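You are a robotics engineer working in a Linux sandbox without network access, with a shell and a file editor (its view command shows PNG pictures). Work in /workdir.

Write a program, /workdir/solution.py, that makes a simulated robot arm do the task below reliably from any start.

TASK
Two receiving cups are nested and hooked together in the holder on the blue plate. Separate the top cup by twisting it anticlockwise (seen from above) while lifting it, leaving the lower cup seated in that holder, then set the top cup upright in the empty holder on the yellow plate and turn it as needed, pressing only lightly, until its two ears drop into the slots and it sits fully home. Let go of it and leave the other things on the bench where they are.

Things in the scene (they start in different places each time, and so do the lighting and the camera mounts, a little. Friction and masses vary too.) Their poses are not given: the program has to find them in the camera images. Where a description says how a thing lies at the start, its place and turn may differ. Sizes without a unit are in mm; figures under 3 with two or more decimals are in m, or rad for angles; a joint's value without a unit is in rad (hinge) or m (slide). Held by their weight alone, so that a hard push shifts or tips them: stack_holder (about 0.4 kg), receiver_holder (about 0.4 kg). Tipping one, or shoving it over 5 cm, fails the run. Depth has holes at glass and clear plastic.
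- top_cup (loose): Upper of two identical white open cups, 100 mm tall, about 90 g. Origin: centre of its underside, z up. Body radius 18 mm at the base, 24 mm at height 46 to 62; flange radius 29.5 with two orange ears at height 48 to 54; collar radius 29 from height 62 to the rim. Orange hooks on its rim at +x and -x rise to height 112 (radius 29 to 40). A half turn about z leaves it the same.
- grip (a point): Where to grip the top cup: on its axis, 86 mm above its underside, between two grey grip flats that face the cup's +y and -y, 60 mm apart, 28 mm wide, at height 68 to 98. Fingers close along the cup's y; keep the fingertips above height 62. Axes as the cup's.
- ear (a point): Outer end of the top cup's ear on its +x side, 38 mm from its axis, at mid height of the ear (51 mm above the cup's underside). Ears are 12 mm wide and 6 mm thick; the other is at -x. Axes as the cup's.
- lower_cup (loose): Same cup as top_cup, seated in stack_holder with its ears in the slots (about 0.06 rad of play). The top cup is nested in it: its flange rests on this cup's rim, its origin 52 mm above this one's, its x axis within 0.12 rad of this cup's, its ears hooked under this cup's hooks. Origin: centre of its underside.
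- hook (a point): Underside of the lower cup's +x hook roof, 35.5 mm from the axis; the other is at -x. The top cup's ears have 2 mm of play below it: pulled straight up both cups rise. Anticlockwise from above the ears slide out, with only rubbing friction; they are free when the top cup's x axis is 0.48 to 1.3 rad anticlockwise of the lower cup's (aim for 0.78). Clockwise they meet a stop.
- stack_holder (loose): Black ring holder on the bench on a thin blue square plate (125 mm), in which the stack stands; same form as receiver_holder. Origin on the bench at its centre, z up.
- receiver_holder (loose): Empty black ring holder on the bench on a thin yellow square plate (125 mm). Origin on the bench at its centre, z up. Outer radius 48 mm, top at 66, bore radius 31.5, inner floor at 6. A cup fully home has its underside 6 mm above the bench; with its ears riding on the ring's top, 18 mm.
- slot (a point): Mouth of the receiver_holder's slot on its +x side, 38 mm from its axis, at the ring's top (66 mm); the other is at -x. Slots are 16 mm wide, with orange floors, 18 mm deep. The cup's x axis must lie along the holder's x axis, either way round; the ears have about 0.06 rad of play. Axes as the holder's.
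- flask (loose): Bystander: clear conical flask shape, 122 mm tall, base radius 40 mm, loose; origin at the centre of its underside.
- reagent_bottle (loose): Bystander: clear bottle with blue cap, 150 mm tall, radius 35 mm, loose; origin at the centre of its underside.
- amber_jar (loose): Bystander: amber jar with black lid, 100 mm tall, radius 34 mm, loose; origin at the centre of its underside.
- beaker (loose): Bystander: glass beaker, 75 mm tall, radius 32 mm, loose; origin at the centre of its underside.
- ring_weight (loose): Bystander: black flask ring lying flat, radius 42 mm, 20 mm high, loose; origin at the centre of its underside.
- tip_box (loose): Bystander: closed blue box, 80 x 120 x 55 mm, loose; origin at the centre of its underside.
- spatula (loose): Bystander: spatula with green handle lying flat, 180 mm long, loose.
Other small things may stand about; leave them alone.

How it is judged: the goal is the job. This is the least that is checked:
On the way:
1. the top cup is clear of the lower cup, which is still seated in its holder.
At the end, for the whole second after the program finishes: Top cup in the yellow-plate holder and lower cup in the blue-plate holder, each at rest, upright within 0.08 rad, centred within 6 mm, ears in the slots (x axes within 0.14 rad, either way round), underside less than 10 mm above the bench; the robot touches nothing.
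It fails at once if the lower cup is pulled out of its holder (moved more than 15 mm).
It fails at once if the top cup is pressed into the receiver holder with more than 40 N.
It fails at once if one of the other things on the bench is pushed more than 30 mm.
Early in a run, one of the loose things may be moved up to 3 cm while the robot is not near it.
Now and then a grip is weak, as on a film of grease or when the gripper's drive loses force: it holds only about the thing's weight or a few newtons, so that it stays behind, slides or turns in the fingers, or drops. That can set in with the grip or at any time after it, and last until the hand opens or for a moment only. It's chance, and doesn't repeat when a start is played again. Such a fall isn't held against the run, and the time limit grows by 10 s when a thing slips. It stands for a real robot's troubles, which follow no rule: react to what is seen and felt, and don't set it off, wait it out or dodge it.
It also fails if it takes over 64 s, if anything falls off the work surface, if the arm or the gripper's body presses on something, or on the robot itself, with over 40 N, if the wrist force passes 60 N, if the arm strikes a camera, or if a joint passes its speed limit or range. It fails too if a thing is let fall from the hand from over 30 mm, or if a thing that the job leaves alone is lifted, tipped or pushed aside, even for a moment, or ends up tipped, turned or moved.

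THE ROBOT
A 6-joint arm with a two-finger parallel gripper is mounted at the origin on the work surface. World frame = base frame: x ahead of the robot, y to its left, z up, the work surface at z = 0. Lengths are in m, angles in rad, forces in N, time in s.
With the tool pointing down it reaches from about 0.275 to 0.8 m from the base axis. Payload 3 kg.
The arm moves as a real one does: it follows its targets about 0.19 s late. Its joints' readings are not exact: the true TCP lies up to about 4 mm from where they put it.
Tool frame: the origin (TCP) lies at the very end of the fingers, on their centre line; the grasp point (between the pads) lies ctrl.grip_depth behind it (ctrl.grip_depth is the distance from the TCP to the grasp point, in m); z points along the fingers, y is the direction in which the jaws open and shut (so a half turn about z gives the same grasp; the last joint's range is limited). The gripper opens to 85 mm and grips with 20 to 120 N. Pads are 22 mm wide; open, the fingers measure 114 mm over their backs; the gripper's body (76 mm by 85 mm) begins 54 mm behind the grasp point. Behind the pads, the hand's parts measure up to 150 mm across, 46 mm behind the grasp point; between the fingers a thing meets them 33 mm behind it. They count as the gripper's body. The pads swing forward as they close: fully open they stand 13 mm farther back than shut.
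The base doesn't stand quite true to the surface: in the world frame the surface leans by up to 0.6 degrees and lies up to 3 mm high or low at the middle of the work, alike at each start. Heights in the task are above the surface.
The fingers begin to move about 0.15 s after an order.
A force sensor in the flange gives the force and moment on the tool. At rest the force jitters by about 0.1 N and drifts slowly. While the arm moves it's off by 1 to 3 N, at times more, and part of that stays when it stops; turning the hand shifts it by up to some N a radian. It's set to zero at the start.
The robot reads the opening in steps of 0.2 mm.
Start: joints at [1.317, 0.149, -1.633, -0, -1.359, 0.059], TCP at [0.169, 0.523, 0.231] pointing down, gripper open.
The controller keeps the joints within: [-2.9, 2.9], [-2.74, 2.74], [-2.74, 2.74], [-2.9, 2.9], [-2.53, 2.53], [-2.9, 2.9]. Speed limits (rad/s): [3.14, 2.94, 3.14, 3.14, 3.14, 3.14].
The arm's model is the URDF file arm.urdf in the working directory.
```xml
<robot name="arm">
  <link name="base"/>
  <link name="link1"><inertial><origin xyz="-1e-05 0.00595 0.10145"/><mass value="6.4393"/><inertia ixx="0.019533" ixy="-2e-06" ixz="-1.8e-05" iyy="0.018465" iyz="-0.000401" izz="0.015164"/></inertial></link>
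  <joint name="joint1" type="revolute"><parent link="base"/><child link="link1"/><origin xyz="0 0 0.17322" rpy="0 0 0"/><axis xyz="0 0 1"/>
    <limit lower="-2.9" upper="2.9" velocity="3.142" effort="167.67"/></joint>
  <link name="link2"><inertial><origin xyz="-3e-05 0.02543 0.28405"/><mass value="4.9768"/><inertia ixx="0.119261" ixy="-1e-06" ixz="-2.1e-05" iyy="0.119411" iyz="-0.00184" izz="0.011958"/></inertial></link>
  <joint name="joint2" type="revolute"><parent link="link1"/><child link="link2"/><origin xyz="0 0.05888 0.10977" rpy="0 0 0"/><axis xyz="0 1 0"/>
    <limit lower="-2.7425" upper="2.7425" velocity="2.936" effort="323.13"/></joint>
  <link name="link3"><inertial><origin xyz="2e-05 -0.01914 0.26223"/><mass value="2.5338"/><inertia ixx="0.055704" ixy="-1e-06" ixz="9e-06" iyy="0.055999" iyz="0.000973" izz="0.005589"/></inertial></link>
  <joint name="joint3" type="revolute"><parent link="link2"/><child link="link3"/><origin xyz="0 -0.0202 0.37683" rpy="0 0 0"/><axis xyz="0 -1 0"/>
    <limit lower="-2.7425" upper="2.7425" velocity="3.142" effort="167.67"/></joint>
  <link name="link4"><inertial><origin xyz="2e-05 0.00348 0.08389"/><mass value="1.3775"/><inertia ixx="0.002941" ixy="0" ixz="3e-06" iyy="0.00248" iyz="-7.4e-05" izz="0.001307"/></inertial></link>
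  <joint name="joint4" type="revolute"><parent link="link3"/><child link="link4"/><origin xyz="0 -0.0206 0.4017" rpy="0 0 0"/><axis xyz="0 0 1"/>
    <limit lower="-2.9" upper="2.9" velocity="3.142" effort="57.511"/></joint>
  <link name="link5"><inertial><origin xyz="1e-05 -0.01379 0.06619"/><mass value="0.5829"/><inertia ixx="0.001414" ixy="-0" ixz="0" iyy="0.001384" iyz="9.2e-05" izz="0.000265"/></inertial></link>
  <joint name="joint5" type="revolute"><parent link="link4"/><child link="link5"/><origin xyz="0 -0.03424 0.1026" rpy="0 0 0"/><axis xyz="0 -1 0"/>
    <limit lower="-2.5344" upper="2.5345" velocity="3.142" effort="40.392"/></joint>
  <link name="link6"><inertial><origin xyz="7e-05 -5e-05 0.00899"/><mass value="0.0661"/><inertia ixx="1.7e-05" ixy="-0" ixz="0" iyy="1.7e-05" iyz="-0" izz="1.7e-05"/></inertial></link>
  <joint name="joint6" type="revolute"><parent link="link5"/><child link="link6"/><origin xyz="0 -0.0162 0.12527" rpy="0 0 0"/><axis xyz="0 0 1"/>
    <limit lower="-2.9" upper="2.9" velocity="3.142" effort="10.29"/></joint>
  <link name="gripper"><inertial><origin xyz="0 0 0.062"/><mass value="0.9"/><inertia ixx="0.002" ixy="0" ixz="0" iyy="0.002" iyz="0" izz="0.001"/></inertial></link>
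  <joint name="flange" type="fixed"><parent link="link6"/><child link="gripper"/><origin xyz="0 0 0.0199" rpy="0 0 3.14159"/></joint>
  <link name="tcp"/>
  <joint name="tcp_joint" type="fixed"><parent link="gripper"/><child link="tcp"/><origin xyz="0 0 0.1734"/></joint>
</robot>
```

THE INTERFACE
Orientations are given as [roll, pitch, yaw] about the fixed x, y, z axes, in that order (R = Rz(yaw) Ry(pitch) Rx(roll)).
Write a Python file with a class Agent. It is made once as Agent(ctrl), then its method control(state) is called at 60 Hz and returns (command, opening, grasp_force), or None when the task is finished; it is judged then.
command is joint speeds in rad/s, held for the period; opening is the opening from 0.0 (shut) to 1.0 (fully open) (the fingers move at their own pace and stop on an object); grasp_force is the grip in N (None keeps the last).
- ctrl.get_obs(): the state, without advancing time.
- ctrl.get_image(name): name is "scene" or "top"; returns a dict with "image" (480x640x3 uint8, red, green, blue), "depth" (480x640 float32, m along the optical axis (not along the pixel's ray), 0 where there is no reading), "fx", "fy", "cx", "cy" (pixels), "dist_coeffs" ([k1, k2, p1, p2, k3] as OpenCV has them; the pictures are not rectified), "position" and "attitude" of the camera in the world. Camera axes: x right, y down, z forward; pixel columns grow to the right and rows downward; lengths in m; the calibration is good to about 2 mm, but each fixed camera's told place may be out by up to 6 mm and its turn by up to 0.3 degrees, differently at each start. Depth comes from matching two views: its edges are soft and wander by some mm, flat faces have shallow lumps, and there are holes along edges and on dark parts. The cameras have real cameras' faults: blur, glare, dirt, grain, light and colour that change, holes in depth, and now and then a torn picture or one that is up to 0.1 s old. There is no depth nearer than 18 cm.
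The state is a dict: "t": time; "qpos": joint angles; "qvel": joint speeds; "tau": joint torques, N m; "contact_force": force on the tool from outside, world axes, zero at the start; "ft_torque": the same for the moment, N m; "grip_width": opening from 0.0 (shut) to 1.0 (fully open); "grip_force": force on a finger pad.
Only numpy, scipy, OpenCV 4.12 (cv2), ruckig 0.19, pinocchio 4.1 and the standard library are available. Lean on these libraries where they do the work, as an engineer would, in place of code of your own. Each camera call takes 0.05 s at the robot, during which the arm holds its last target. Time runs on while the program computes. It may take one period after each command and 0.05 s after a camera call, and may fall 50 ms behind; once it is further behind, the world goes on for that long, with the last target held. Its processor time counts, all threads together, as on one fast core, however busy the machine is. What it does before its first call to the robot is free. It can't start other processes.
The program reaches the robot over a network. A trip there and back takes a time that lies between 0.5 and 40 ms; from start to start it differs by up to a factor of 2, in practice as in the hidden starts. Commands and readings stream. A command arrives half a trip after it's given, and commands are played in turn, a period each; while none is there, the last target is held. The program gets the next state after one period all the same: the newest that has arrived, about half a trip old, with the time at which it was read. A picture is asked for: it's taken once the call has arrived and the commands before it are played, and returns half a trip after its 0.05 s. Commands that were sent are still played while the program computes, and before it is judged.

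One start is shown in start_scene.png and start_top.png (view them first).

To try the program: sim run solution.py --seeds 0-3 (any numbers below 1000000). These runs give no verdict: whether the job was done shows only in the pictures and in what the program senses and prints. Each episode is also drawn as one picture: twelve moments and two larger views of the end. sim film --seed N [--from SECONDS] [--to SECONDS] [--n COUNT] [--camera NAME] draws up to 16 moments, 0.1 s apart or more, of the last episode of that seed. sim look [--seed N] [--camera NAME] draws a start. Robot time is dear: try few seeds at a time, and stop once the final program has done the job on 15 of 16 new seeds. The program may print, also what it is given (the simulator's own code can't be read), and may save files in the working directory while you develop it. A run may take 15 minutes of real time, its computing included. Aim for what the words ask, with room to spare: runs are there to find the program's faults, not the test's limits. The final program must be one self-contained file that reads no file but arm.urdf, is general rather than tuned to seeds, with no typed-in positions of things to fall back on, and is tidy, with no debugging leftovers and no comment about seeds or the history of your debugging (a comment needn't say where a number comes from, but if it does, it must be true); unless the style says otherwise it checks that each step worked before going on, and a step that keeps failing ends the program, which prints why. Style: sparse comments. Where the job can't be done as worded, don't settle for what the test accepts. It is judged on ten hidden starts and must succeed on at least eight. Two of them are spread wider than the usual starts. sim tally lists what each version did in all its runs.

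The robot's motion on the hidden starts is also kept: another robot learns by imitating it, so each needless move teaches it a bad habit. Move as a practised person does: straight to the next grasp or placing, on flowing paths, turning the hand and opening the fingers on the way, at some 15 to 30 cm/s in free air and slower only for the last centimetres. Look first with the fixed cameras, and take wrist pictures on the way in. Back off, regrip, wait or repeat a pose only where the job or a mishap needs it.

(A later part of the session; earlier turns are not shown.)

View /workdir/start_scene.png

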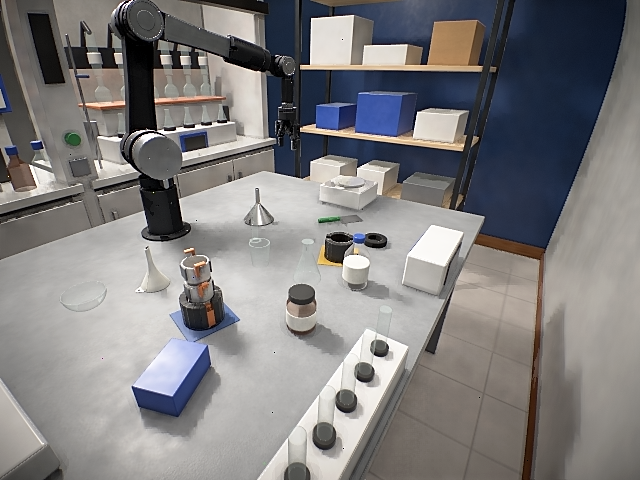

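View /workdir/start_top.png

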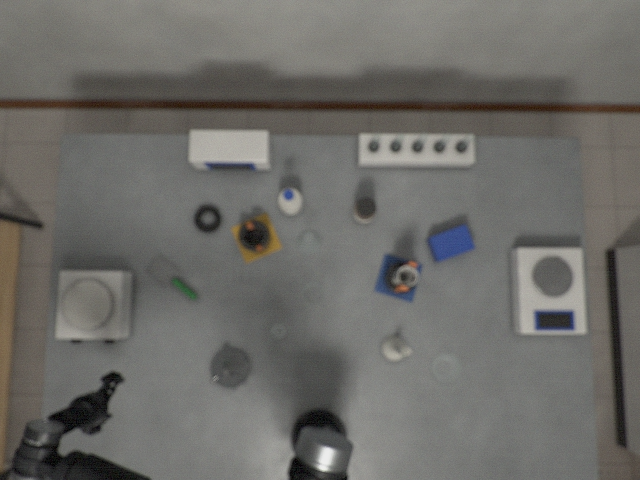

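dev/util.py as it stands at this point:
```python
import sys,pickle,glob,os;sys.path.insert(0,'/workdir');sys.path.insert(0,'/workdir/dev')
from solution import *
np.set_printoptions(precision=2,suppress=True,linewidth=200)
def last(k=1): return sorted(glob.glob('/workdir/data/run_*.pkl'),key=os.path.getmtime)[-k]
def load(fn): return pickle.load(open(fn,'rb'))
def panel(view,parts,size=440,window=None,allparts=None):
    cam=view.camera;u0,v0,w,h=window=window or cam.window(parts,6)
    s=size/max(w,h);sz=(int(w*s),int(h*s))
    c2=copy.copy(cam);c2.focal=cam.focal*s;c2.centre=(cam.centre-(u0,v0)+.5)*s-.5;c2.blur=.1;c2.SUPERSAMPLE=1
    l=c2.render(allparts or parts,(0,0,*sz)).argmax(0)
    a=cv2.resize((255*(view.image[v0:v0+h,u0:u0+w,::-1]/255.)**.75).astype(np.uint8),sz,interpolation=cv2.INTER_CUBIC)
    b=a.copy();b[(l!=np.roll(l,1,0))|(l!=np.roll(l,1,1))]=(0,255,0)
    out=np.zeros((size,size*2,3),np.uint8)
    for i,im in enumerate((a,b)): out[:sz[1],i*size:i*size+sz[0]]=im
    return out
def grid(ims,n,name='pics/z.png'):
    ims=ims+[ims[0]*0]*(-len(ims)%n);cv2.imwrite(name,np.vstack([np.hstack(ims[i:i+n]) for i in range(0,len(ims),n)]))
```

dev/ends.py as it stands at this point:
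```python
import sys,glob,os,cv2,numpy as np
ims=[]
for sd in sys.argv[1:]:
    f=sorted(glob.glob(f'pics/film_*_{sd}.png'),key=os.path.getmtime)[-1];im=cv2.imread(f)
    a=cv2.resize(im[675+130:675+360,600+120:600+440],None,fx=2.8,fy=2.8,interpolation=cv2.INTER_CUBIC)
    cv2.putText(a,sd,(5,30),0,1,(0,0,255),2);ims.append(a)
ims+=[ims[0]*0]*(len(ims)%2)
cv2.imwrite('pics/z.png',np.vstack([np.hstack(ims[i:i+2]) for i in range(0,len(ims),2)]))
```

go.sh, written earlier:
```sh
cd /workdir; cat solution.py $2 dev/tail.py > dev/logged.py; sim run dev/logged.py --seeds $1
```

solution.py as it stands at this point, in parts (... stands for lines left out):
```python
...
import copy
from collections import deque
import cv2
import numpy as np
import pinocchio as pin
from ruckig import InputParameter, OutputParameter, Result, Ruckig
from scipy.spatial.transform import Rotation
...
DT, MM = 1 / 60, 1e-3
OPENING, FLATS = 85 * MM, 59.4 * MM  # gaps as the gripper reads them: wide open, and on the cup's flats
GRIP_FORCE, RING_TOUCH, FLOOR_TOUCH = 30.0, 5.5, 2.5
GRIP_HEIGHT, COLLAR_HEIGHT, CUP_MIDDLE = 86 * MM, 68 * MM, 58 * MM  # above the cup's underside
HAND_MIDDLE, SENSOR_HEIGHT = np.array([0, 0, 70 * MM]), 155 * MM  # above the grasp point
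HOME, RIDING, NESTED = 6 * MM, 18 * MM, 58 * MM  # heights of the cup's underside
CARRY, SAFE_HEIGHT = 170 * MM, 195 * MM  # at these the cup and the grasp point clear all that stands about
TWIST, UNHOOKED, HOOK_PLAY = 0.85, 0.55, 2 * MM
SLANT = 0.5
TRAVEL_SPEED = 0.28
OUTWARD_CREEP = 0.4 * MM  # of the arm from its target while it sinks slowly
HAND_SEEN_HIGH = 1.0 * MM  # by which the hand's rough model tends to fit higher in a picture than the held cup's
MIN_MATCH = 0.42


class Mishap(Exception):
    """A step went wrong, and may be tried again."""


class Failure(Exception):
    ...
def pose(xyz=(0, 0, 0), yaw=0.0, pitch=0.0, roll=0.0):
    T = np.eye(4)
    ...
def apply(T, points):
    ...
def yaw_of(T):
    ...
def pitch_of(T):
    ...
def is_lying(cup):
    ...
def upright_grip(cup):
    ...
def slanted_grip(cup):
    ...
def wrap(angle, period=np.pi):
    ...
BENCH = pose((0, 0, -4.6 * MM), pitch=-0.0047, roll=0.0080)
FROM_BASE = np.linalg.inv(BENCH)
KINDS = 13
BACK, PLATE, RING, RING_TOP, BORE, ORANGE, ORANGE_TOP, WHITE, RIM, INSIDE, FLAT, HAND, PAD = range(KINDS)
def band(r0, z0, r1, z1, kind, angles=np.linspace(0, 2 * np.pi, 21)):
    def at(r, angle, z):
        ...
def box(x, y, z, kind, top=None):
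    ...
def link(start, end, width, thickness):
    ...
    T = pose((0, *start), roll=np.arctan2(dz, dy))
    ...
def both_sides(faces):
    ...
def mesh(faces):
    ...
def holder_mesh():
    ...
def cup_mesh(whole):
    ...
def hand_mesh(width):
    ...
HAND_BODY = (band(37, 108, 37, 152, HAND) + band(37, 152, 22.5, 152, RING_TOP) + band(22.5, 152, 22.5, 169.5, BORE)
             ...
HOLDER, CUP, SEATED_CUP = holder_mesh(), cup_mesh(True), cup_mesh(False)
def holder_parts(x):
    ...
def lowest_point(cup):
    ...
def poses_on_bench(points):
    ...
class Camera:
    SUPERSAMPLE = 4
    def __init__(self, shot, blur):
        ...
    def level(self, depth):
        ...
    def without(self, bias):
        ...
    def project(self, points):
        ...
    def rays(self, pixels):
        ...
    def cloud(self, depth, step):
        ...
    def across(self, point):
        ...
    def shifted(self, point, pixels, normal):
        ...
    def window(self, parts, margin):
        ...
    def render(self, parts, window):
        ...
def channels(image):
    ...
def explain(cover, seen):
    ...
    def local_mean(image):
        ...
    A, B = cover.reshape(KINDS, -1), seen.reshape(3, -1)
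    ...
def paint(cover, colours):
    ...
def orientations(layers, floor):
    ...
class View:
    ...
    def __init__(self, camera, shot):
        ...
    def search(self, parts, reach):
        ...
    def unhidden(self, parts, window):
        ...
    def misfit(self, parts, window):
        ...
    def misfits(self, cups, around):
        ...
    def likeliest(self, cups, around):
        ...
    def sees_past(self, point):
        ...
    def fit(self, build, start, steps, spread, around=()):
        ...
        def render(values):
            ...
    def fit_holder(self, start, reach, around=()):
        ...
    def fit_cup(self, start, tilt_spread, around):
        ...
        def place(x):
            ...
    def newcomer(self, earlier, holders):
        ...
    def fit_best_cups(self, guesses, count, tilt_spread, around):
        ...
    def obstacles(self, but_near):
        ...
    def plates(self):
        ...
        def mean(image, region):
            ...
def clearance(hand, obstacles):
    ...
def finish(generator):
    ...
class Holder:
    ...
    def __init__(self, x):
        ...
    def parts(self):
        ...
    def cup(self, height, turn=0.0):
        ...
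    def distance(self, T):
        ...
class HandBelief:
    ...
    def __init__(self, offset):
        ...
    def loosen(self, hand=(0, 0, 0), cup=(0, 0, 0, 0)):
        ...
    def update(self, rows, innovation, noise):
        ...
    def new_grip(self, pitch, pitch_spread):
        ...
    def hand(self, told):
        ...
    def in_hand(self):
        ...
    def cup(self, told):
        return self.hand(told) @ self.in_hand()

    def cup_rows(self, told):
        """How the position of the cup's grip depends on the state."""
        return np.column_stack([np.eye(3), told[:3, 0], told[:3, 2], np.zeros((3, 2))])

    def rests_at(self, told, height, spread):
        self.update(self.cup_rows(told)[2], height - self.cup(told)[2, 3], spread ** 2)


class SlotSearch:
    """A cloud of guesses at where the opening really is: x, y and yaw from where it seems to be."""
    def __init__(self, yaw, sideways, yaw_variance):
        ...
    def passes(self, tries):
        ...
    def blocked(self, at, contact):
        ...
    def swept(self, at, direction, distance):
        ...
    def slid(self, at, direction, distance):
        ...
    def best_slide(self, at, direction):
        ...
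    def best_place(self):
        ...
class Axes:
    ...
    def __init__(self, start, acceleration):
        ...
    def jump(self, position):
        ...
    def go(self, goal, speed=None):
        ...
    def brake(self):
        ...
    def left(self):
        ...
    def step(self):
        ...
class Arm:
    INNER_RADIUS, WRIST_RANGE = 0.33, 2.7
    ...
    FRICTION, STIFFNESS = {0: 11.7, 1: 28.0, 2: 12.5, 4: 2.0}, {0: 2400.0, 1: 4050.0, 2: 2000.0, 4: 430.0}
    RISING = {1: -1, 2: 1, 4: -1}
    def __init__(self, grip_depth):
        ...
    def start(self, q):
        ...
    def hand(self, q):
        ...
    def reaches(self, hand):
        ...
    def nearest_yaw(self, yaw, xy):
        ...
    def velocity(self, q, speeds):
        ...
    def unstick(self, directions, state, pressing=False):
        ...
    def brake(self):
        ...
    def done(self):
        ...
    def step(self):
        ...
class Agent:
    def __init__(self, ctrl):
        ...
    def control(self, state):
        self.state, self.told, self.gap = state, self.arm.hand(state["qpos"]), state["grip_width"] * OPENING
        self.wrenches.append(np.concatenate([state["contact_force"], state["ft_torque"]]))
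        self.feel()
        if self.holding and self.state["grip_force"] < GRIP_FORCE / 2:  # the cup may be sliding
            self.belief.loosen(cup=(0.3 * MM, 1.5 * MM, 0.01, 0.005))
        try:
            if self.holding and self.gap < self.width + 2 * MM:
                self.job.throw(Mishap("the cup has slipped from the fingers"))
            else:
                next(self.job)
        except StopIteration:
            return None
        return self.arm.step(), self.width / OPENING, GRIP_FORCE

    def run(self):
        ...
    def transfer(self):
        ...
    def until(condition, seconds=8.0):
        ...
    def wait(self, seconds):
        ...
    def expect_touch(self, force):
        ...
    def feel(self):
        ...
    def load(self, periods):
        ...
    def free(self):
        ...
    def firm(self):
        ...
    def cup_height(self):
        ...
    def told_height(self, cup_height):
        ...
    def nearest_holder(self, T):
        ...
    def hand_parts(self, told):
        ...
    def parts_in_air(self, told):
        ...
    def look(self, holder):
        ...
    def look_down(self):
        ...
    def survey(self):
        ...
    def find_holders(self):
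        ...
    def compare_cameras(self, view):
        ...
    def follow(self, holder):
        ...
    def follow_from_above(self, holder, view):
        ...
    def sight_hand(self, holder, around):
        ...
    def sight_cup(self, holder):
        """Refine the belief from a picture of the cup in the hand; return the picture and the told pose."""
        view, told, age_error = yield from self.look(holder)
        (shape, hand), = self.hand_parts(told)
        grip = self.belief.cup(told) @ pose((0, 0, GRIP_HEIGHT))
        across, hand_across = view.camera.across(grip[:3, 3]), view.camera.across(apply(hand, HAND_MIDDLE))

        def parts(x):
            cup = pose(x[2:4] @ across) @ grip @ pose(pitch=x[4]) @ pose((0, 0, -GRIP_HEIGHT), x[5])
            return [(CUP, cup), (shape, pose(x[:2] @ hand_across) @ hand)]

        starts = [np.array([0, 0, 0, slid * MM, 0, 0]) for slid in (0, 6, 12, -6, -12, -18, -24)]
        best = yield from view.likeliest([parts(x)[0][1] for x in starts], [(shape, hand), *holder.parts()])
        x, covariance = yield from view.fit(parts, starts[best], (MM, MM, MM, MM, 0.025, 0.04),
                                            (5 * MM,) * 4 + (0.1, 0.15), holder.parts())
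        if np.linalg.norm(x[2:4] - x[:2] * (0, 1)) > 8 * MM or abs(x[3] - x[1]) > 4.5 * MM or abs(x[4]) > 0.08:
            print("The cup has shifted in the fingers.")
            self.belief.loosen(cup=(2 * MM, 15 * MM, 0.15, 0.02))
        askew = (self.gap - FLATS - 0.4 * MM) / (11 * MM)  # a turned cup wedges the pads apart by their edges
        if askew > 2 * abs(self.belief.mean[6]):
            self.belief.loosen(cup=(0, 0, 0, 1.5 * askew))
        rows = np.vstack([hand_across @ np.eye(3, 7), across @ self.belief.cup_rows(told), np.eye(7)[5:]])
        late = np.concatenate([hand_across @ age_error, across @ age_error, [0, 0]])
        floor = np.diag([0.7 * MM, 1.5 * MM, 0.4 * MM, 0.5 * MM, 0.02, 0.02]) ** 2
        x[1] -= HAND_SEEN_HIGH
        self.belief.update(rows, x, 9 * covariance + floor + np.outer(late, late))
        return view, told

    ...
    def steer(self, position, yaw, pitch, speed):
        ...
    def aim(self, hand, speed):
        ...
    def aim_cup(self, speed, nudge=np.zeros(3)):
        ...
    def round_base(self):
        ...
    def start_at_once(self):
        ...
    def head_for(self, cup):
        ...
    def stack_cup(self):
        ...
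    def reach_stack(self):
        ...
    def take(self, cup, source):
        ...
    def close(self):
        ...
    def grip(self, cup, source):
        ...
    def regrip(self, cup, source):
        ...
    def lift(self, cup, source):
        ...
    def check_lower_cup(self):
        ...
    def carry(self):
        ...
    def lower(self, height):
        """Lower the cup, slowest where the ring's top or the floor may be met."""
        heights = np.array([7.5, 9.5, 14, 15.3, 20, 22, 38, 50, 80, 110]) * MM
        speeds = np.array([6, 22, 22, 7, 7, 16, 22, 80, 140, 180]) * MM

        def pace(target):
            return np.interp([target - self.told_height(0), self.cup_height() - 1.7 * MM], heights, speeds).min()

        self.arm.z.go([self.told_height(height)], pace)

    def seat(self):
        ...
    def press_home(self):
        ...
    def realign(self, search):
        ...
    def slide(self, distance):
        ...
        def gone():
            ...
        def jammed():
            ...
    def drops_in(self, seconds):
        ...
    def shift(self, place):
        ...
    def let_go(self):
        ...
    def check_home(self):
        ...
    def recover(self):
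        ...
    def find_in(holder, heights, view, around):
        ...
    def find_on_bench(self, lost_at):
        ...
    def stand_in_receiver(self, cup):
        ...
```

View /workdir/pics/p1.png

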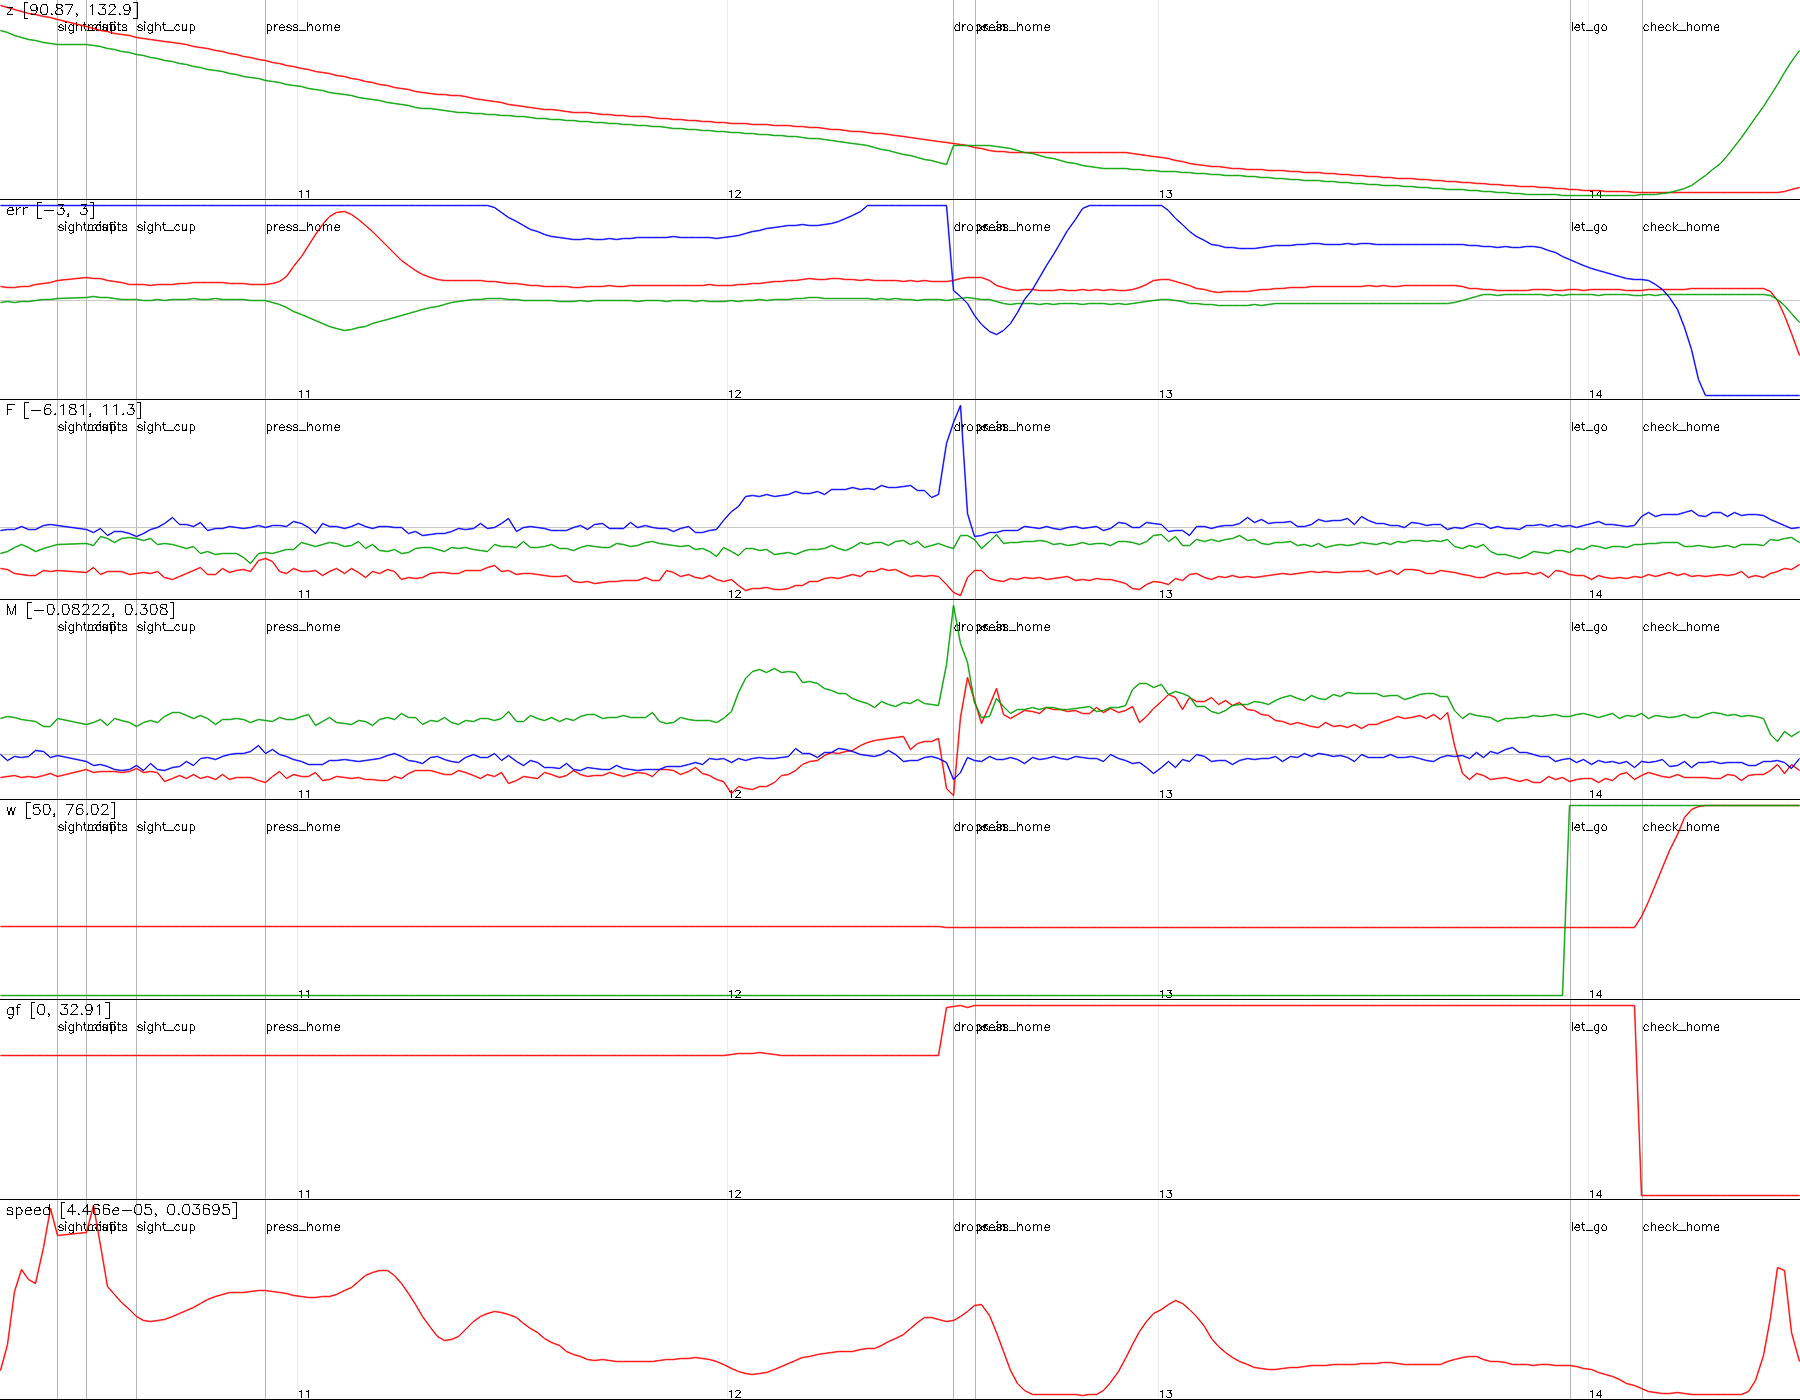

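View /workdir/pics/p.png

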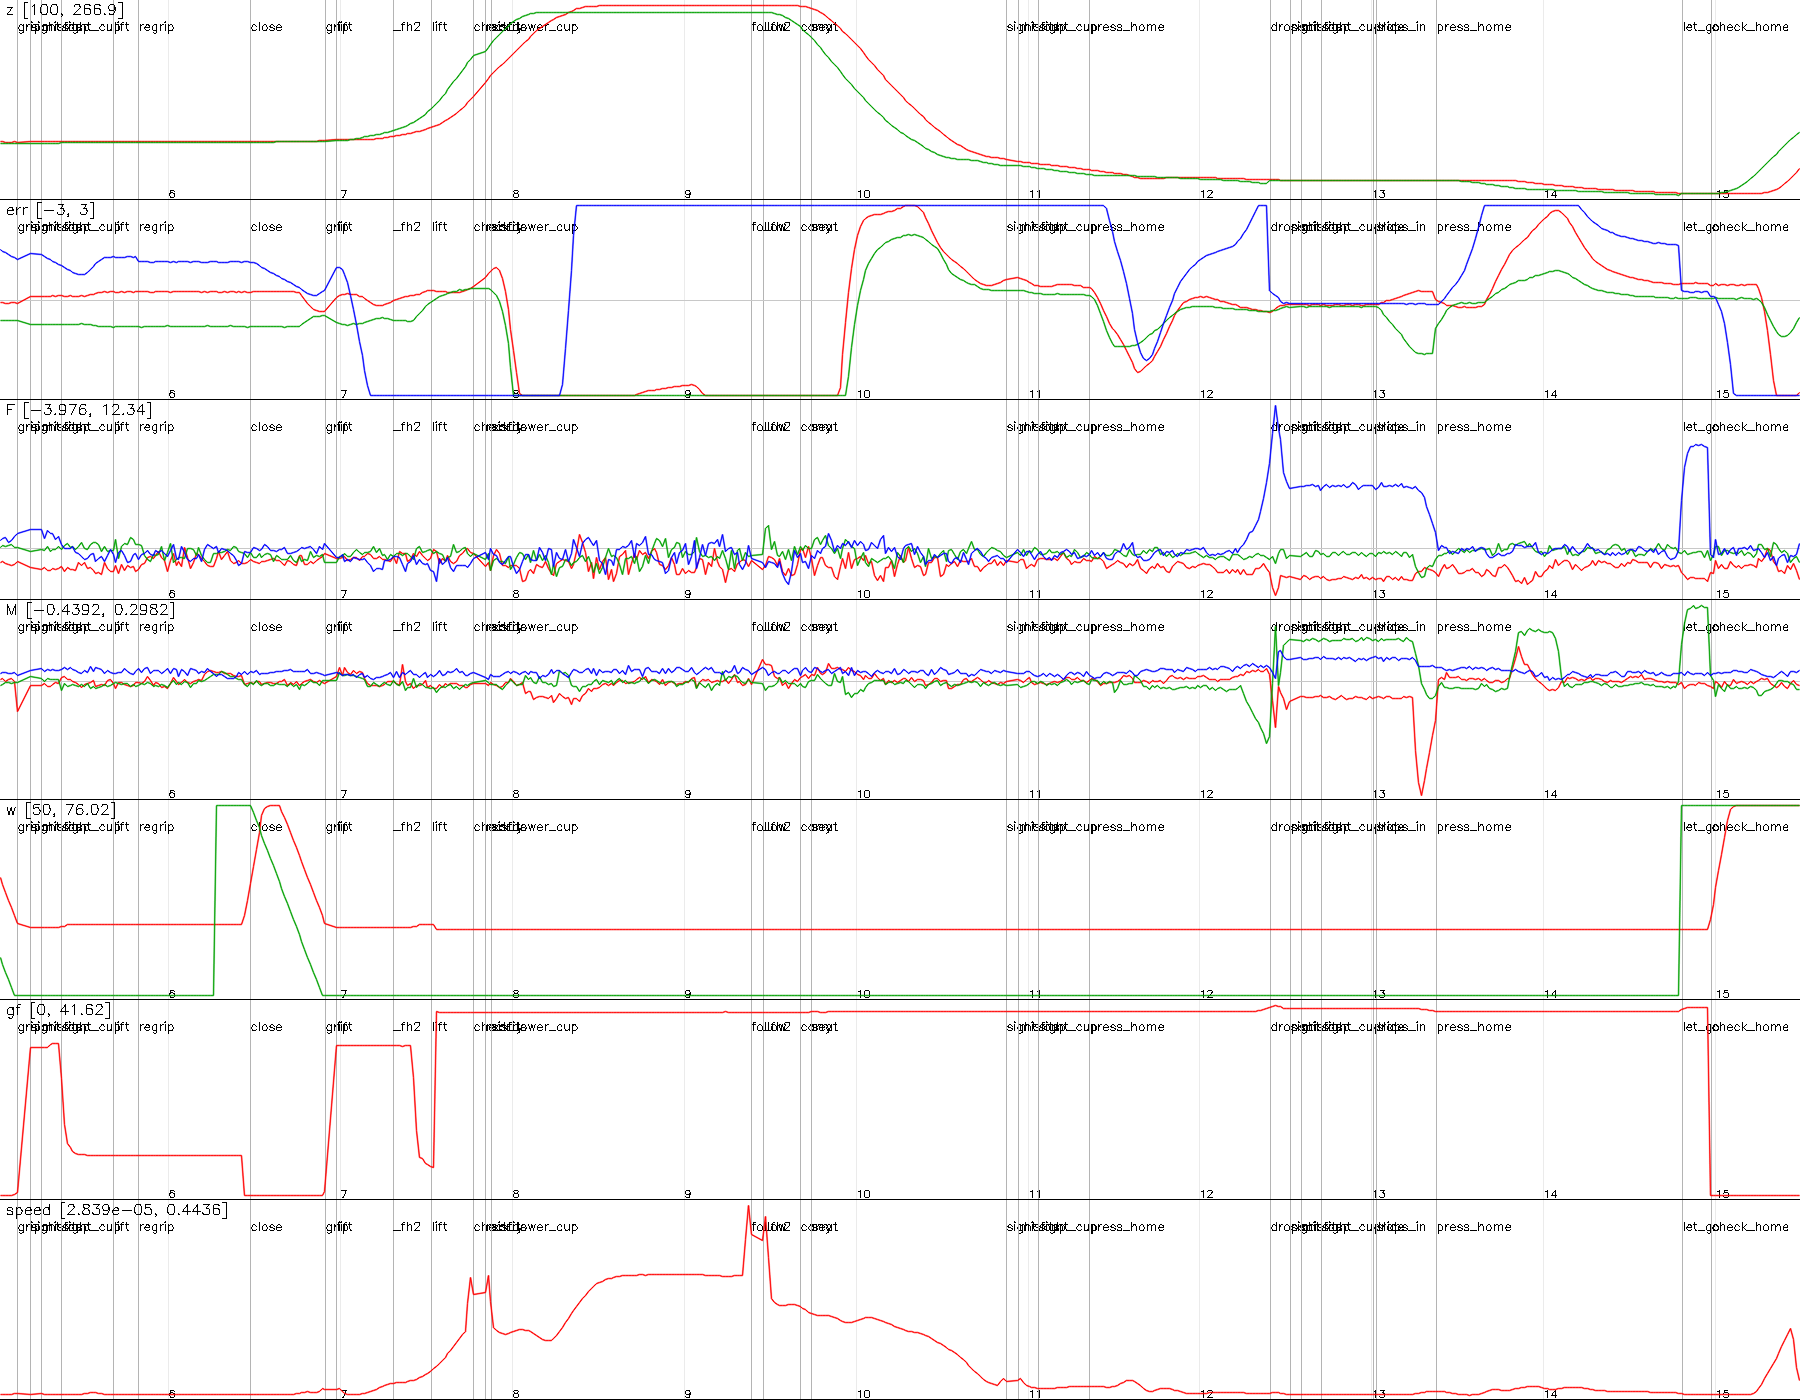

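```bash
cd /workdir && export OMP_NUM_THREADS=1 OPENBLAS_NUM_THREADS=1; cat > dev/o8.py <<'E'
import sys;sys.path.insert(0,'dev')
from util import *
runs={'222663149717':([.449,.125,.291],[-4,7.6]),'222663158946':([.597,.22,.471],[.7,2.5]),'222331878547':([.462,-.21,.057],[4.7,-.5]),'222376282884':([.474,-.182,-.078],[4.6,-6.3]),'221602575940':([.496,-.124,.639],[7.4,-3.7]),'221322088545':([.512,-.184,-.468],[12.1,.6]),'220482190248':([.636,.14,.471],[.3,5.8])}
for fn,(hx,bias) in runs.items():
    D=load(f'data/run_{fn}.pkl');S=D['shots'];L=D['log']
    sc=Camera(S[1],.68).without(np.array(bias)*1e-3)
    ev=[e for e in D['ev'] if 'inn' in e and np.size(e['inn'])>=5 and S[e['nshot']]['T'][2,3]<.135]
    b=HandBelief(np.zeros(2));b.mean=np.r_[ev[0]['mean'],0][:7]
    print(fn,'dist %.2f'%np.linalg.norm(sc.p-[*hx[:2],.1]))
    for e in ev[:2]:
        s=S[e['nshot']];v=View(sc,s);hand=b.hand(s['T']);shape=hand_mesh(s['w']*.085)
        grip=b.cup(s['T'])@pose((0,0,GRIP_HEIGHT));ac=sc.across(grip[:3,3]);ha=sc.across(apply(hand,HAND_MIDDLE))
        parts=lambda x:[(CUP,pose(x[2:4]@ac)@grip@pose(pitch=x[4])@pose((0,0,-GRIP_HEIGHT),x[5])),(shape,pose(x[:2]@ha)@hand)]
        h,_,_=finish(v.fit_holder(hx,1,parts(np.zeros(6))));hd=ac[1]@np.r_[h[:2]-hx[:2],0]
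        out=[]
        for d in (-2,0,2):
            x,_=finish(v.fit(parts,np.array([0,d,0,d,0,0])*1e-3,(MM,)*4+(.025,.04),(5*MM,)*4+(.1,.15),holder_parts(hx)))
            out.append('start %+d: hand %+.1f cup %+.1f'%(d,x[1]*1e3,x[3]*1e3))
        print('   z %.0f'%(b.cup(s['T'])[2,3]*1e3),' | '.join(out),' holder up %+.1f'%(hd*1e3))
E
python3 dev/o8.py
```

```text
222663149717 dist 1.02
   z 41 start -2: hand +0.5 cup -1.0 | start +0: hand +0.5 cup -0.4 | start +2: hand +0.6 cup -0.1  holder up +0.1
   z 17 start -2: hand +0.4 cup -0.8 | start +0: hand +0.5 cup -0.6 | start +2: hand +0.6 cup -0.4  holder up +0.0
222663158946 dist 1.05
   z 41 start -2: hand +1.2 cup -0.6 | start +0: hand +1.1 cup -0.5 | start +2: hand +1.1 cup -0.3  holder up -0.0
222331878547 dist 0.81
   z 41 start -2: hand +1.7 cup -0.1 | start +0: hand +1.6 cup +1.1 | start +2: hand +1.6 cup +1.5  holder up -0.1
   z 18 start -2: hand +1.8 cup +1.8 | start +0: hand +1.7 cup +1.8 | start +2: hand +1.8 cup +2.1  holder up -0.1
222376282884 dist 0.80
   z 41 start -2: hand +0.6 cup +0.1 | start +0: hand +0.9 cup +0.9 | start +2: hand +1.0 cup +1.4  holder up -0.0
   z 17 start -2: hand +0.8 cup +1.3 | start +0: hand +1.0 cup +1.6 | start +2: hand +1.1 cup +1.7  holder up +0.0
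221602575940 dist 0.78
   z 41 start -2: hand +0.8 cup -0.0 | start +0: hand +0.6 cup +0.5 | start +2: hand +0.5 cup +1.3  holder up +0.2
   z 18 start -2: hand +0.7 cup +0.4 | start +0: hand +0.8 cup +0.8 | start +2: hand +0.8 cup +1.3  holder up +0.2
221322088545 dist 0.77
   z 41 start -2: hand +0.7 cup +0.5 | start +0: hand +1.1 cup +0.8 | start +2: hand +1.1 cup +1.1  holder up +0.3
   z 17 start -2: hand +1.2 cup +0.9 | start +0: hand +1.5 cup +1.0 | start +2: hand +1.5 cup +1.1  holder up +0.3
220482190248 dist 0.94
   z 40 start -2: hand +0.1 cup -0.6 | start +0: hand +0.1 cup -0.4 | start +2: hand +0.1 cup -0.2  holder up +0.1
```

```bash
cd /workdir && cp solution.py dev/v4.py && python3 - <<'E'
s=open('solution.py').read()
def rep(a,b):
    global s
    assert s.count(a)==1,(s.count(a),a)
    s=s.replace(a,b)
rep("MIN_MATCH = 0.42","FAR_SEEN_HIGH = (0.8, 1.0), (0, 0.45 * MM)  # the same for both against a holder, by distance from the camera\nMIN_MATCH = 0.42")
rep("""        x[1] -= HAND_SEEN_HIGH
""","""        x[1] -= HAND_SEEN_HIGH
        x[[1, 3]] -= np.interp(np.linalg.norm(grip[:3, 3] - view.camera.p), *FAR_SEEN_HIGH)
""")
rep("""self.state["grip_force"] < GRIP_FORCE / 2:""","""self.state["grip_force"] < 0.9 * GRIP_FORCE:""")
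rep("speeds = np.array([6, 22, 22, 7, 7, 16, 22, 80, 140, 180]) * MM","speeds = np.array([6, 17, 17, 7, 7, 14, 18, 80, 140, 180]) * MM")
rep("""            return np.interp([target - self.told_height(0), self.cup_height() - 1.7 * MM], heights, speeds).min()
""","""            doubt = min(2 * self.belief.height_spread(self.told), 12 * MM)
            possible = self.cup_height() - 1.2 * MM - np.linspace(0, doubt, 7)
            return np.interp([target - self.told_height(0), *possible], heights, speeds).min()
""")
rep("""    def rests_at(self""","""    def height_spread(self, told):
        row = self.cup_rows(told)[2]
        return np.sqrt(row @ self.covariance @ row)

    def rests_at(self""")
open('solution.py','w').write(s)
E
awk 'length>120' solution.py; sed -n 17,33p solution.py
export OMP_NUM_THREADS=1 OPENBLAS_NUM_THREADS=1; md5sum solution.py; sim run solution.py --seeds 400-405 | grep -v drawn; python3 dev/ends.py 400 401 402 403 404 405; sim tally | tail -1
```

View /workdir/pics/z.png

```text

DT, MM = 1 / 60, 1e-3
OPENING, FLATS = 85 * MM, 59.4 * MM  # gaps as the gripper reads them: wide open, and on the cup's flats
GRIP_FORCE, RING_TOUCH, FLOOR_TOUCH = 30.0, 5.5, 2.5
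GRIP_HEIGHT, COLLAR_HEIGHT, CUP_MIDDLE = 86 * MM, 68 * MM, 58 * MM  # above the cup's underside
HAND_MIDDLE, SENSOR_HEIGHT = np.array([0, 0, 70 * MM]), 155 * MM  # above the grasp point
HOME, RIDING, NESTED = 6 * MM, 18 * MM, 58 * MM  # heights of the cup's underside
CARRY, SAFE_HEIGHT = 170 * MM, 195 * MM  # at these the cup and the grasp point clear all that stands about
TWIST, UNHOOKED, HOOK_PLAY = 0.85, 0.55, 2 * MM
SLANT = 0.5
TRAVEL_SPEED = 0.28
OUTWARD_CREEP = 0.4 * MM  # of the arm from its target while it sinks slowly
HAND_SEEN_HIGH = 1.0 * MM  # by which the hand's rough model tends to fit higher in a picture than the held cup's
FAR_SEEN_HIGH = (0.8, 1.0), (0, 0.45 * MM)  # the same for both against a holder, by distance from the camera
MIN_MATCH = 0.42


49a0900cdc493ea9869d1d8483cfdc92  solution.py
seed 400: ran (16.42 s)
  peaks (forces smoothed over 0.04 s; joint_speed as a share of its limit): {'wrist_N': 8.23, 'joint_speed': 0.39}
  printed:
    The cup rests on the ring; realigning.
    The top cup is home in the receiver.
seed 401: ran (13.52 s, 0.06 s of it while the program computed)
  peaks (forces smoothed over 0.04 s; joint_speed as a share of its limit): {'wrist_N': 6.84, 'joint_speed': 0.4}
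  printed:
    The top cup is home in the receiver.
seed 402: ran (16.55 s, 0.09 s of it while the program computed)
  peaks (forces smoothed over 0.04 s; joint_speed as a share of its limit): {'wrist_N': 10.1, 'joint_speed': 0.39}
  printed:
    The cup rests on the ring; realigning.
    The top cup is home in the receiver.
seed 403: ran (16.47 s, 0.1 s of it while the program computed)
  peaks (forces smoothed over 0.04 s; joint_speed as a share of its limit): {'wrist_N': 7.57, 'joint_speed': 0.4}
  printed:
    The cup rests on the ring; realigning.
    The top cup is home in the receiver.
seed 404: ran (14.17 s)
  peaks (forces smoothed over 0.04 s; joint_speed as a share of its limit): {'wrist_N': 10.01, 'joint_speed': 0.4}
  printed:
    The top cup is home in the receiver.
seed 405: ran (17.17 s, 0.12 s of it while the program computed)
  peaks (forces smoothed over 0.04 s; joint_speed as a share of its limit): {'wrist_N': 7.11, 'joint_speed': 0.4}
  printed:
    The cup rests on the ring; realigning.
    The top cup is home in the receiver.
6 run
version 32, solution.py as it stands: 6 runs, on seeds 400-405; peak wrist force 10 N, highest fall 0 mm, largest shift of a thing to be left alone 2 mm
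```

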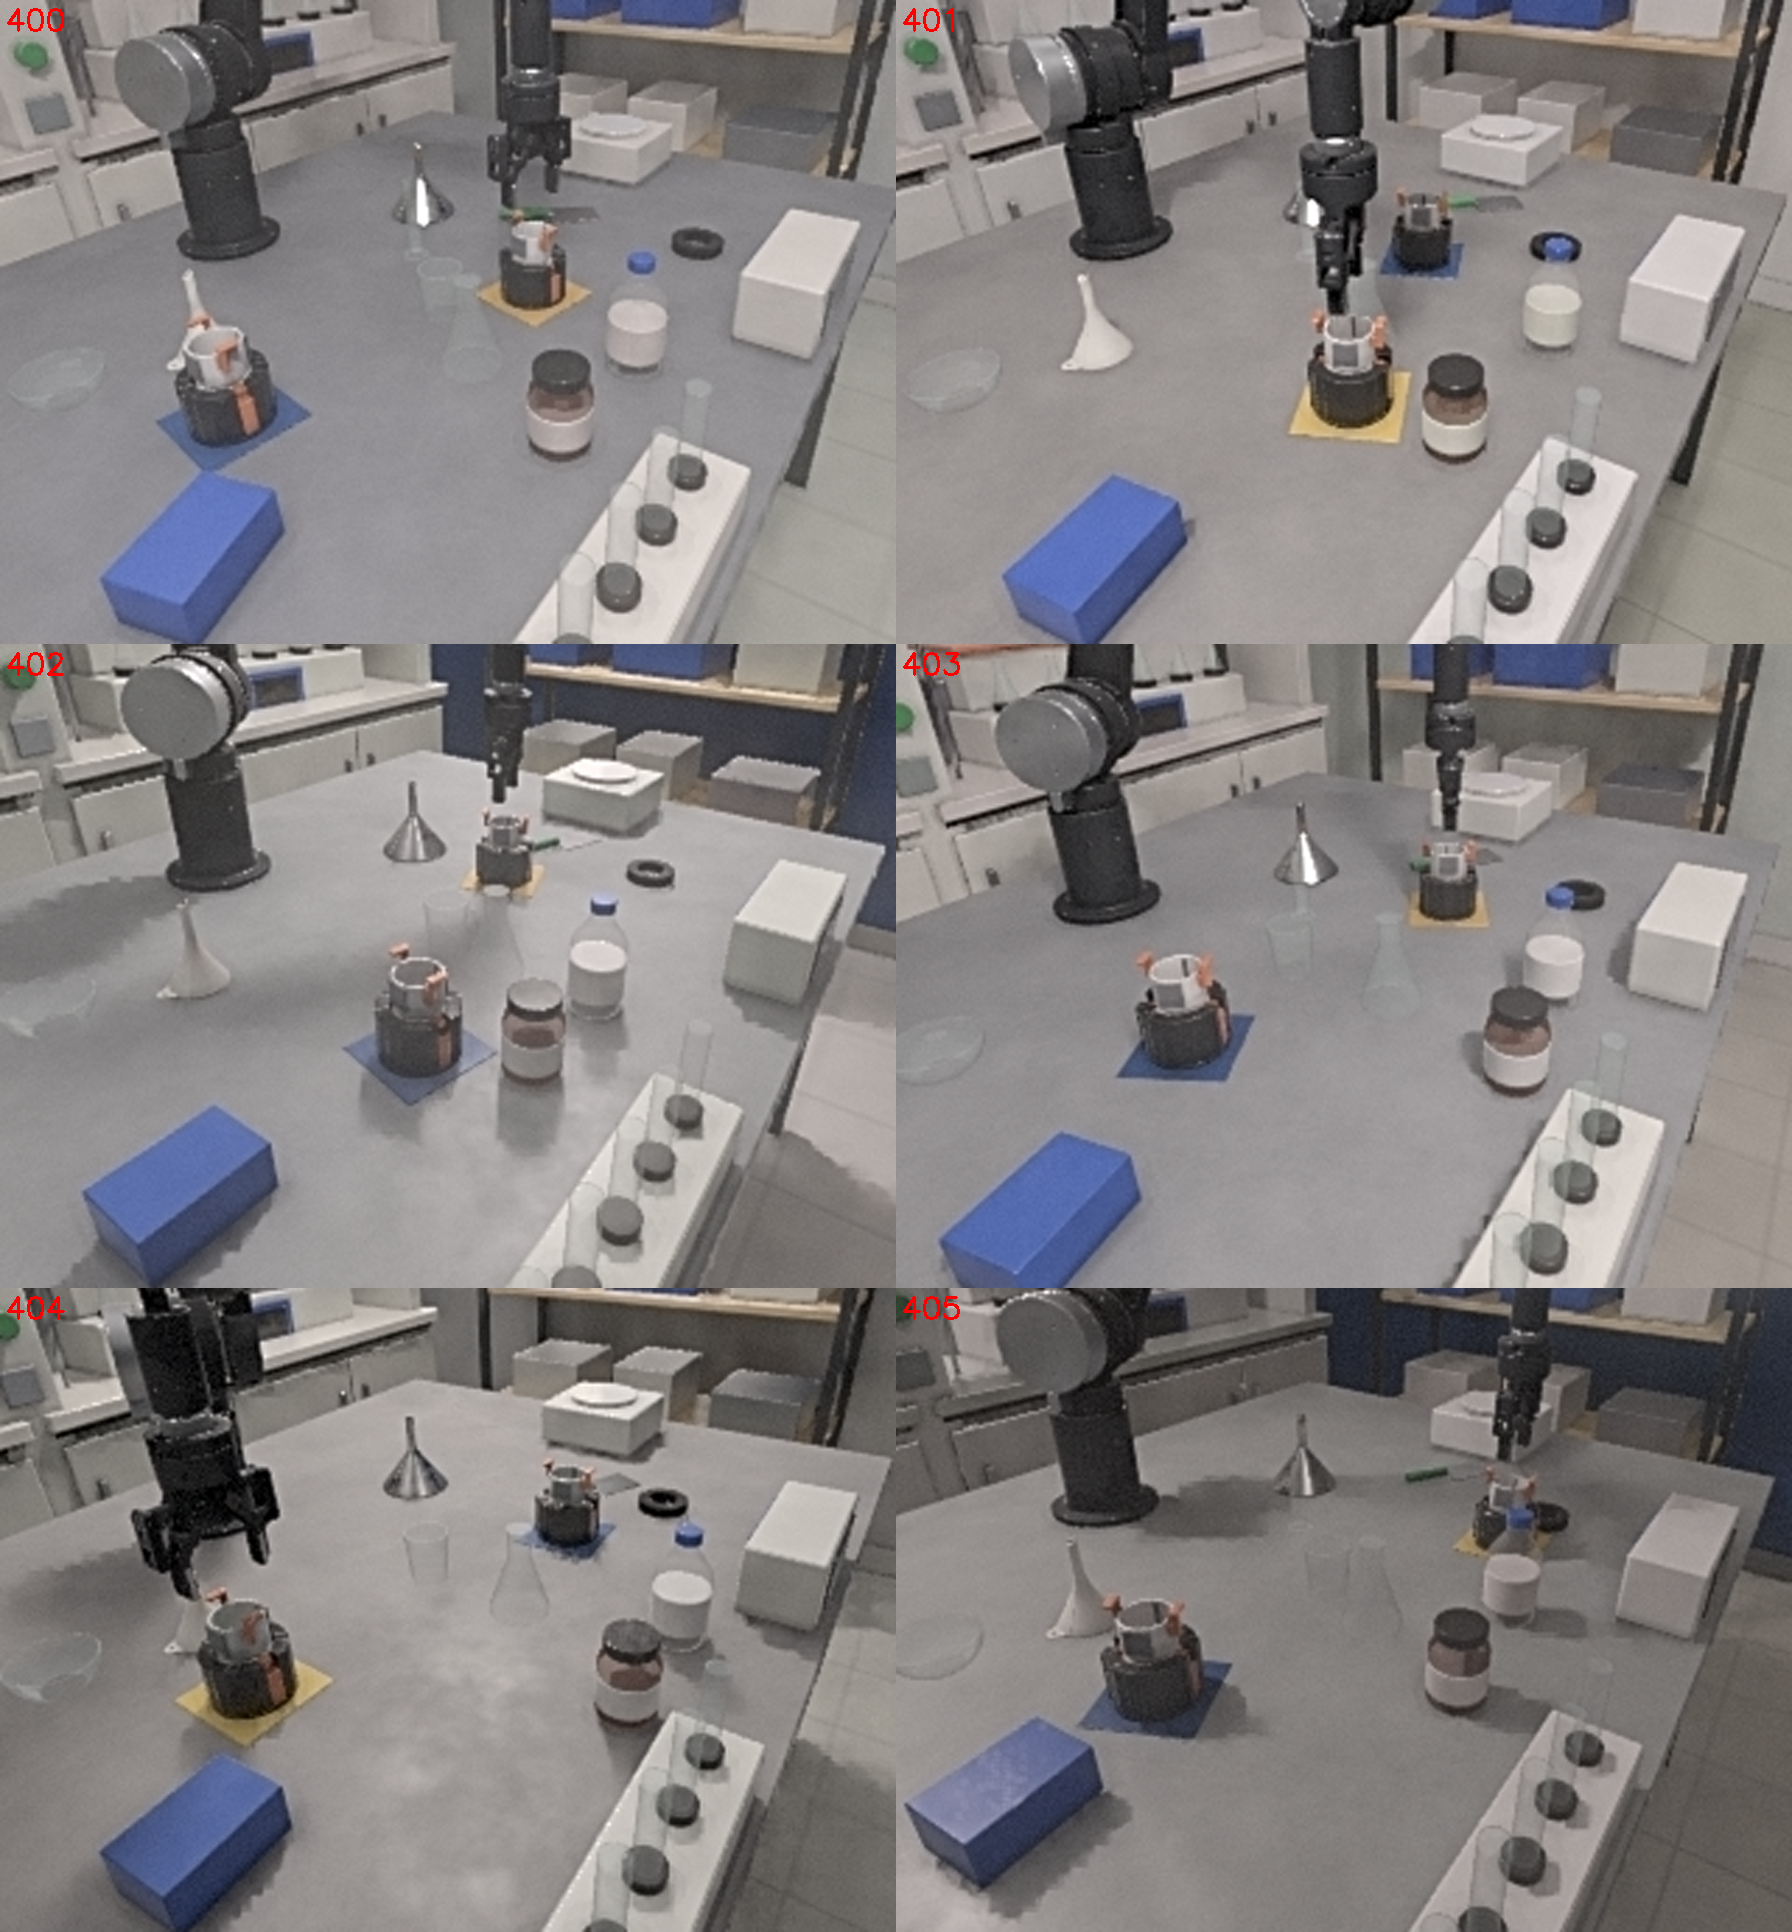

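```bash
cd /workdir && export OMP_NUM_THREADS=1 OPENBLAS_NUM_THREADS=1; bash dev/go.sh 400,402,403 | grep -v drawn
```

```text
seed 400: ran (16.49 s, 0.08 s of it while the program computed)
  peaks (forces smoothed over 0.04 s; joint_speed as a share of its limit): {'wrist_N': 7.73, 'joint_speed': 0.39}
  printed:
      t 3.47 holder scene [ 0.1 -0.  -8.5  6.4] match 0.94
      t 4.34 inn [1.9 1.2] sd [0.7 2. ] -> [-2.   0.3  0.4  0.   0.   0.   0. ]
      t 5.34 inn [-3.2] sd [0.2] -> [-2.2  0.4  0.1 -0.  -2.9  1.1  0. ]
      t 5.83 inn [ 0.2 -0.1  1.4  0.9 15.9 14.2] sd [ 0.7  1.6  0.6  0.7 23.7 23.6] -> [-4.2  1.9 -0.5  1.7 -2.3  3.2  2.6]
      t 6.59 holder top [-15.5  19.7   7.4] match 1.19
      t 8.76 holder scene [-0.2  0.8 -4.8] match 0.99
      t 10.39 inn [-3.4 -1.9 -3.  -0.8 21.4  0.3] sd [ 0.8  1.8  0.8  1.1 25.4 34.6] -> [-6.1 -1.1 -0.9  1.9 -1.9  6.4  2.9]
      touch t 11.68 cup z 17.5 [0.5515 0.1218 0.1063]
    The cup rests on the ring; realigning.
      t 11.79 inn [0.3] sd [0.7] -> [-6.  -1.2 -0.9  2.  -1.9  6.4  2.9]
      t 12.28 inn [ -0.2  -1.1  -0.1   0.3  22.1 -18. ] sd [ 0.8  1.7  1.   0.9 31.1 37. ] -> [-6.  -1.5 -1.1  1.9 -1.7  8.2  1.8]
       t 12.29 blocked [ 0.1 -0.3 -1.2] [ 17.4 -19.4] -> None
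       t 12.29 best_slide [ 0.1 -0.3 -1.2] [-215.7  976.5] -> 3.0
       t 12.66 slid [ 0.1 -0.3 -1.2] [-215.7  976.5] 0.9 -> None
      touch t 14.14 cup z 6.1 [0.5511 0.1235 0.0948]
    The top cup is home in the receiver.
      /workdir/data/run_222905991870.pkl stack [ 0.41  -0.294 -0.135 -0.029] recv [ 0.547  0.12  -0.191] bias [4.9 2.9] [7.1 6.5] match 0.92 1.03 cpu>16ms 4
seed 402: ran (16.57 s, 0.12 s of it while the program computed)
  peaks (forces smoothed over 0.04 s; joint_speed as a share of its limit): {'wrist_N': 10.12, 'joint_speed': 0.39}
  printed:
      t 3.34 holder scene [ 0.2 -0.2  9.5 -5.1] match 0.87
      t 4.19 inn [-7.1  3. ] sd [0.8 2. ] -> [-9.3 -2.2  0.8  0.   0.   0.   0. ]
      t 5.19 inn [-4.] sd [0.2] -> [-9.5 -2.   0.4 -0.  -3.6  1.6  0. ]
      t 5.67 inn [ -0.6   1.1   0.7   1.2 -12.    8.3] sd [ 0.7  1.5  0.7  0.9 28.  27.6] -> [-11.4  -0.2   0.2   1.1  -3.4  -0.3   1.5]
      t 6.46 holder top [ 12.5 -14.1   4.6] match 0.88
      t 8.77 holder scene [-0.1  0.5  3.1] match 0.93
      t 10.40 inn [  1.2  -1.    2.6  -1.3   2.9 -18.3] sd [ 0.8  1.8  0.9  1.2 29.  50.7] -> [-9.1 -0.9  0.2  1.7 -3.3 -0.1  0.7]
      touch t 11.68 cup z 17.4 [0.4139 0.2709 0.1066]
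    The cup rests on the ring; realigning.
      t 11.80 inn [0.4] sd [0.7] -> [-9.1 -1.   0.2  1.7 -3.3 -0.1  0.7]
      t 12.28 inn [ -0.2  -1.    0.   -0.9  -2.2 -11. ] sd [ 0.8  1.7  1.1  1.2 39.3 56.4] -> [-8.6 -1.9  0.1  1.7 -3.2 -0.1  0.4]
       t 12.30 blocked [ 0.7 -0.9 -0.3] [19.5 -3.2] -> None
       t 12.30 best_slide [ 0.7 -0.9 -0.3] [-547.6  836.7] -> 4.2
       t 12.72 slid [ 0.7 -0.9 -0.3] [-547.6  836.7] 1.3 -> None
      touch t 14.22 cup z 5.9 [0.4128 0.2726 0.095 ]
    The top cup is home in the receiver.
      /workdir/data/run_222905996077.pkl stack [ 0.581 -0.173 -0.229 -0.146] recv [0.406 0.271 0.329] bias [ 7.2 -2.5] [3.7 2.3] match 0.85 0.94 cpu>16ms 2
seed 403: ran (15.62 s, 0.08 s of it while the program computed)
  peaks (forces smoothed over 0.04 s; joint_speed as a share of its limit): {'wrist_N': 7.85, 'joint_speed': 0.4}
  printed:
      t 3.18 holder scene [ 0.   0.1 -9.4 -2.1] match 0.95
      t 4.05 inn [-5.1 -0.8] sd [0.7 2.1] -> [-3.  -2.2 -0.2  0.   0.   0.   0. ]
      t 5.05 inn [-2.7] sd [0.2] -> [-3.1 -2.1 -0.5 -0.  -2.5  0.5  0. ]
      t 5.53 inn [-0.1 -0.8  0.2  1.1  6.3 -2.7] sd [ 0.7  1.6  0.6  0.7 23.4 28. ] -> [-4.5 -1.1 -1.1  0.2 -1.8  1.2  0. ]
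      t 6.37 holder top [-24.2   4.4   0.7] match 1.11
      t 8.69 holder scene [ 0.3 -0.4 -0.4] match 1.07
      t 10.32 inn [  2.   -1.4   1.   -1.2  -7.6 -61.4] sd [ 0.8  1.8  0.7  1.1 24.5 35.6] -> [-2.3 -2.2 -1.2 -0.2 -1.8  0.4 -3.7]
      touch t 11.71 cup z 17.1 [0.5153 0.2651 0.106 ]
      touch t 13.28 cup z 6.0 [0.5153 0.265  0.0949]
    The top cup is home in the receiver.
      /workdir/data/run_222906177334.pkl stack [ 0.418 -0.208  0.485  0.509] recv [0.513 0.263 0.523] bias [ 0.8 -3.6] [-1.3 -6.1] match 0.97 1.06 cpu>16ms 1
3 run
```

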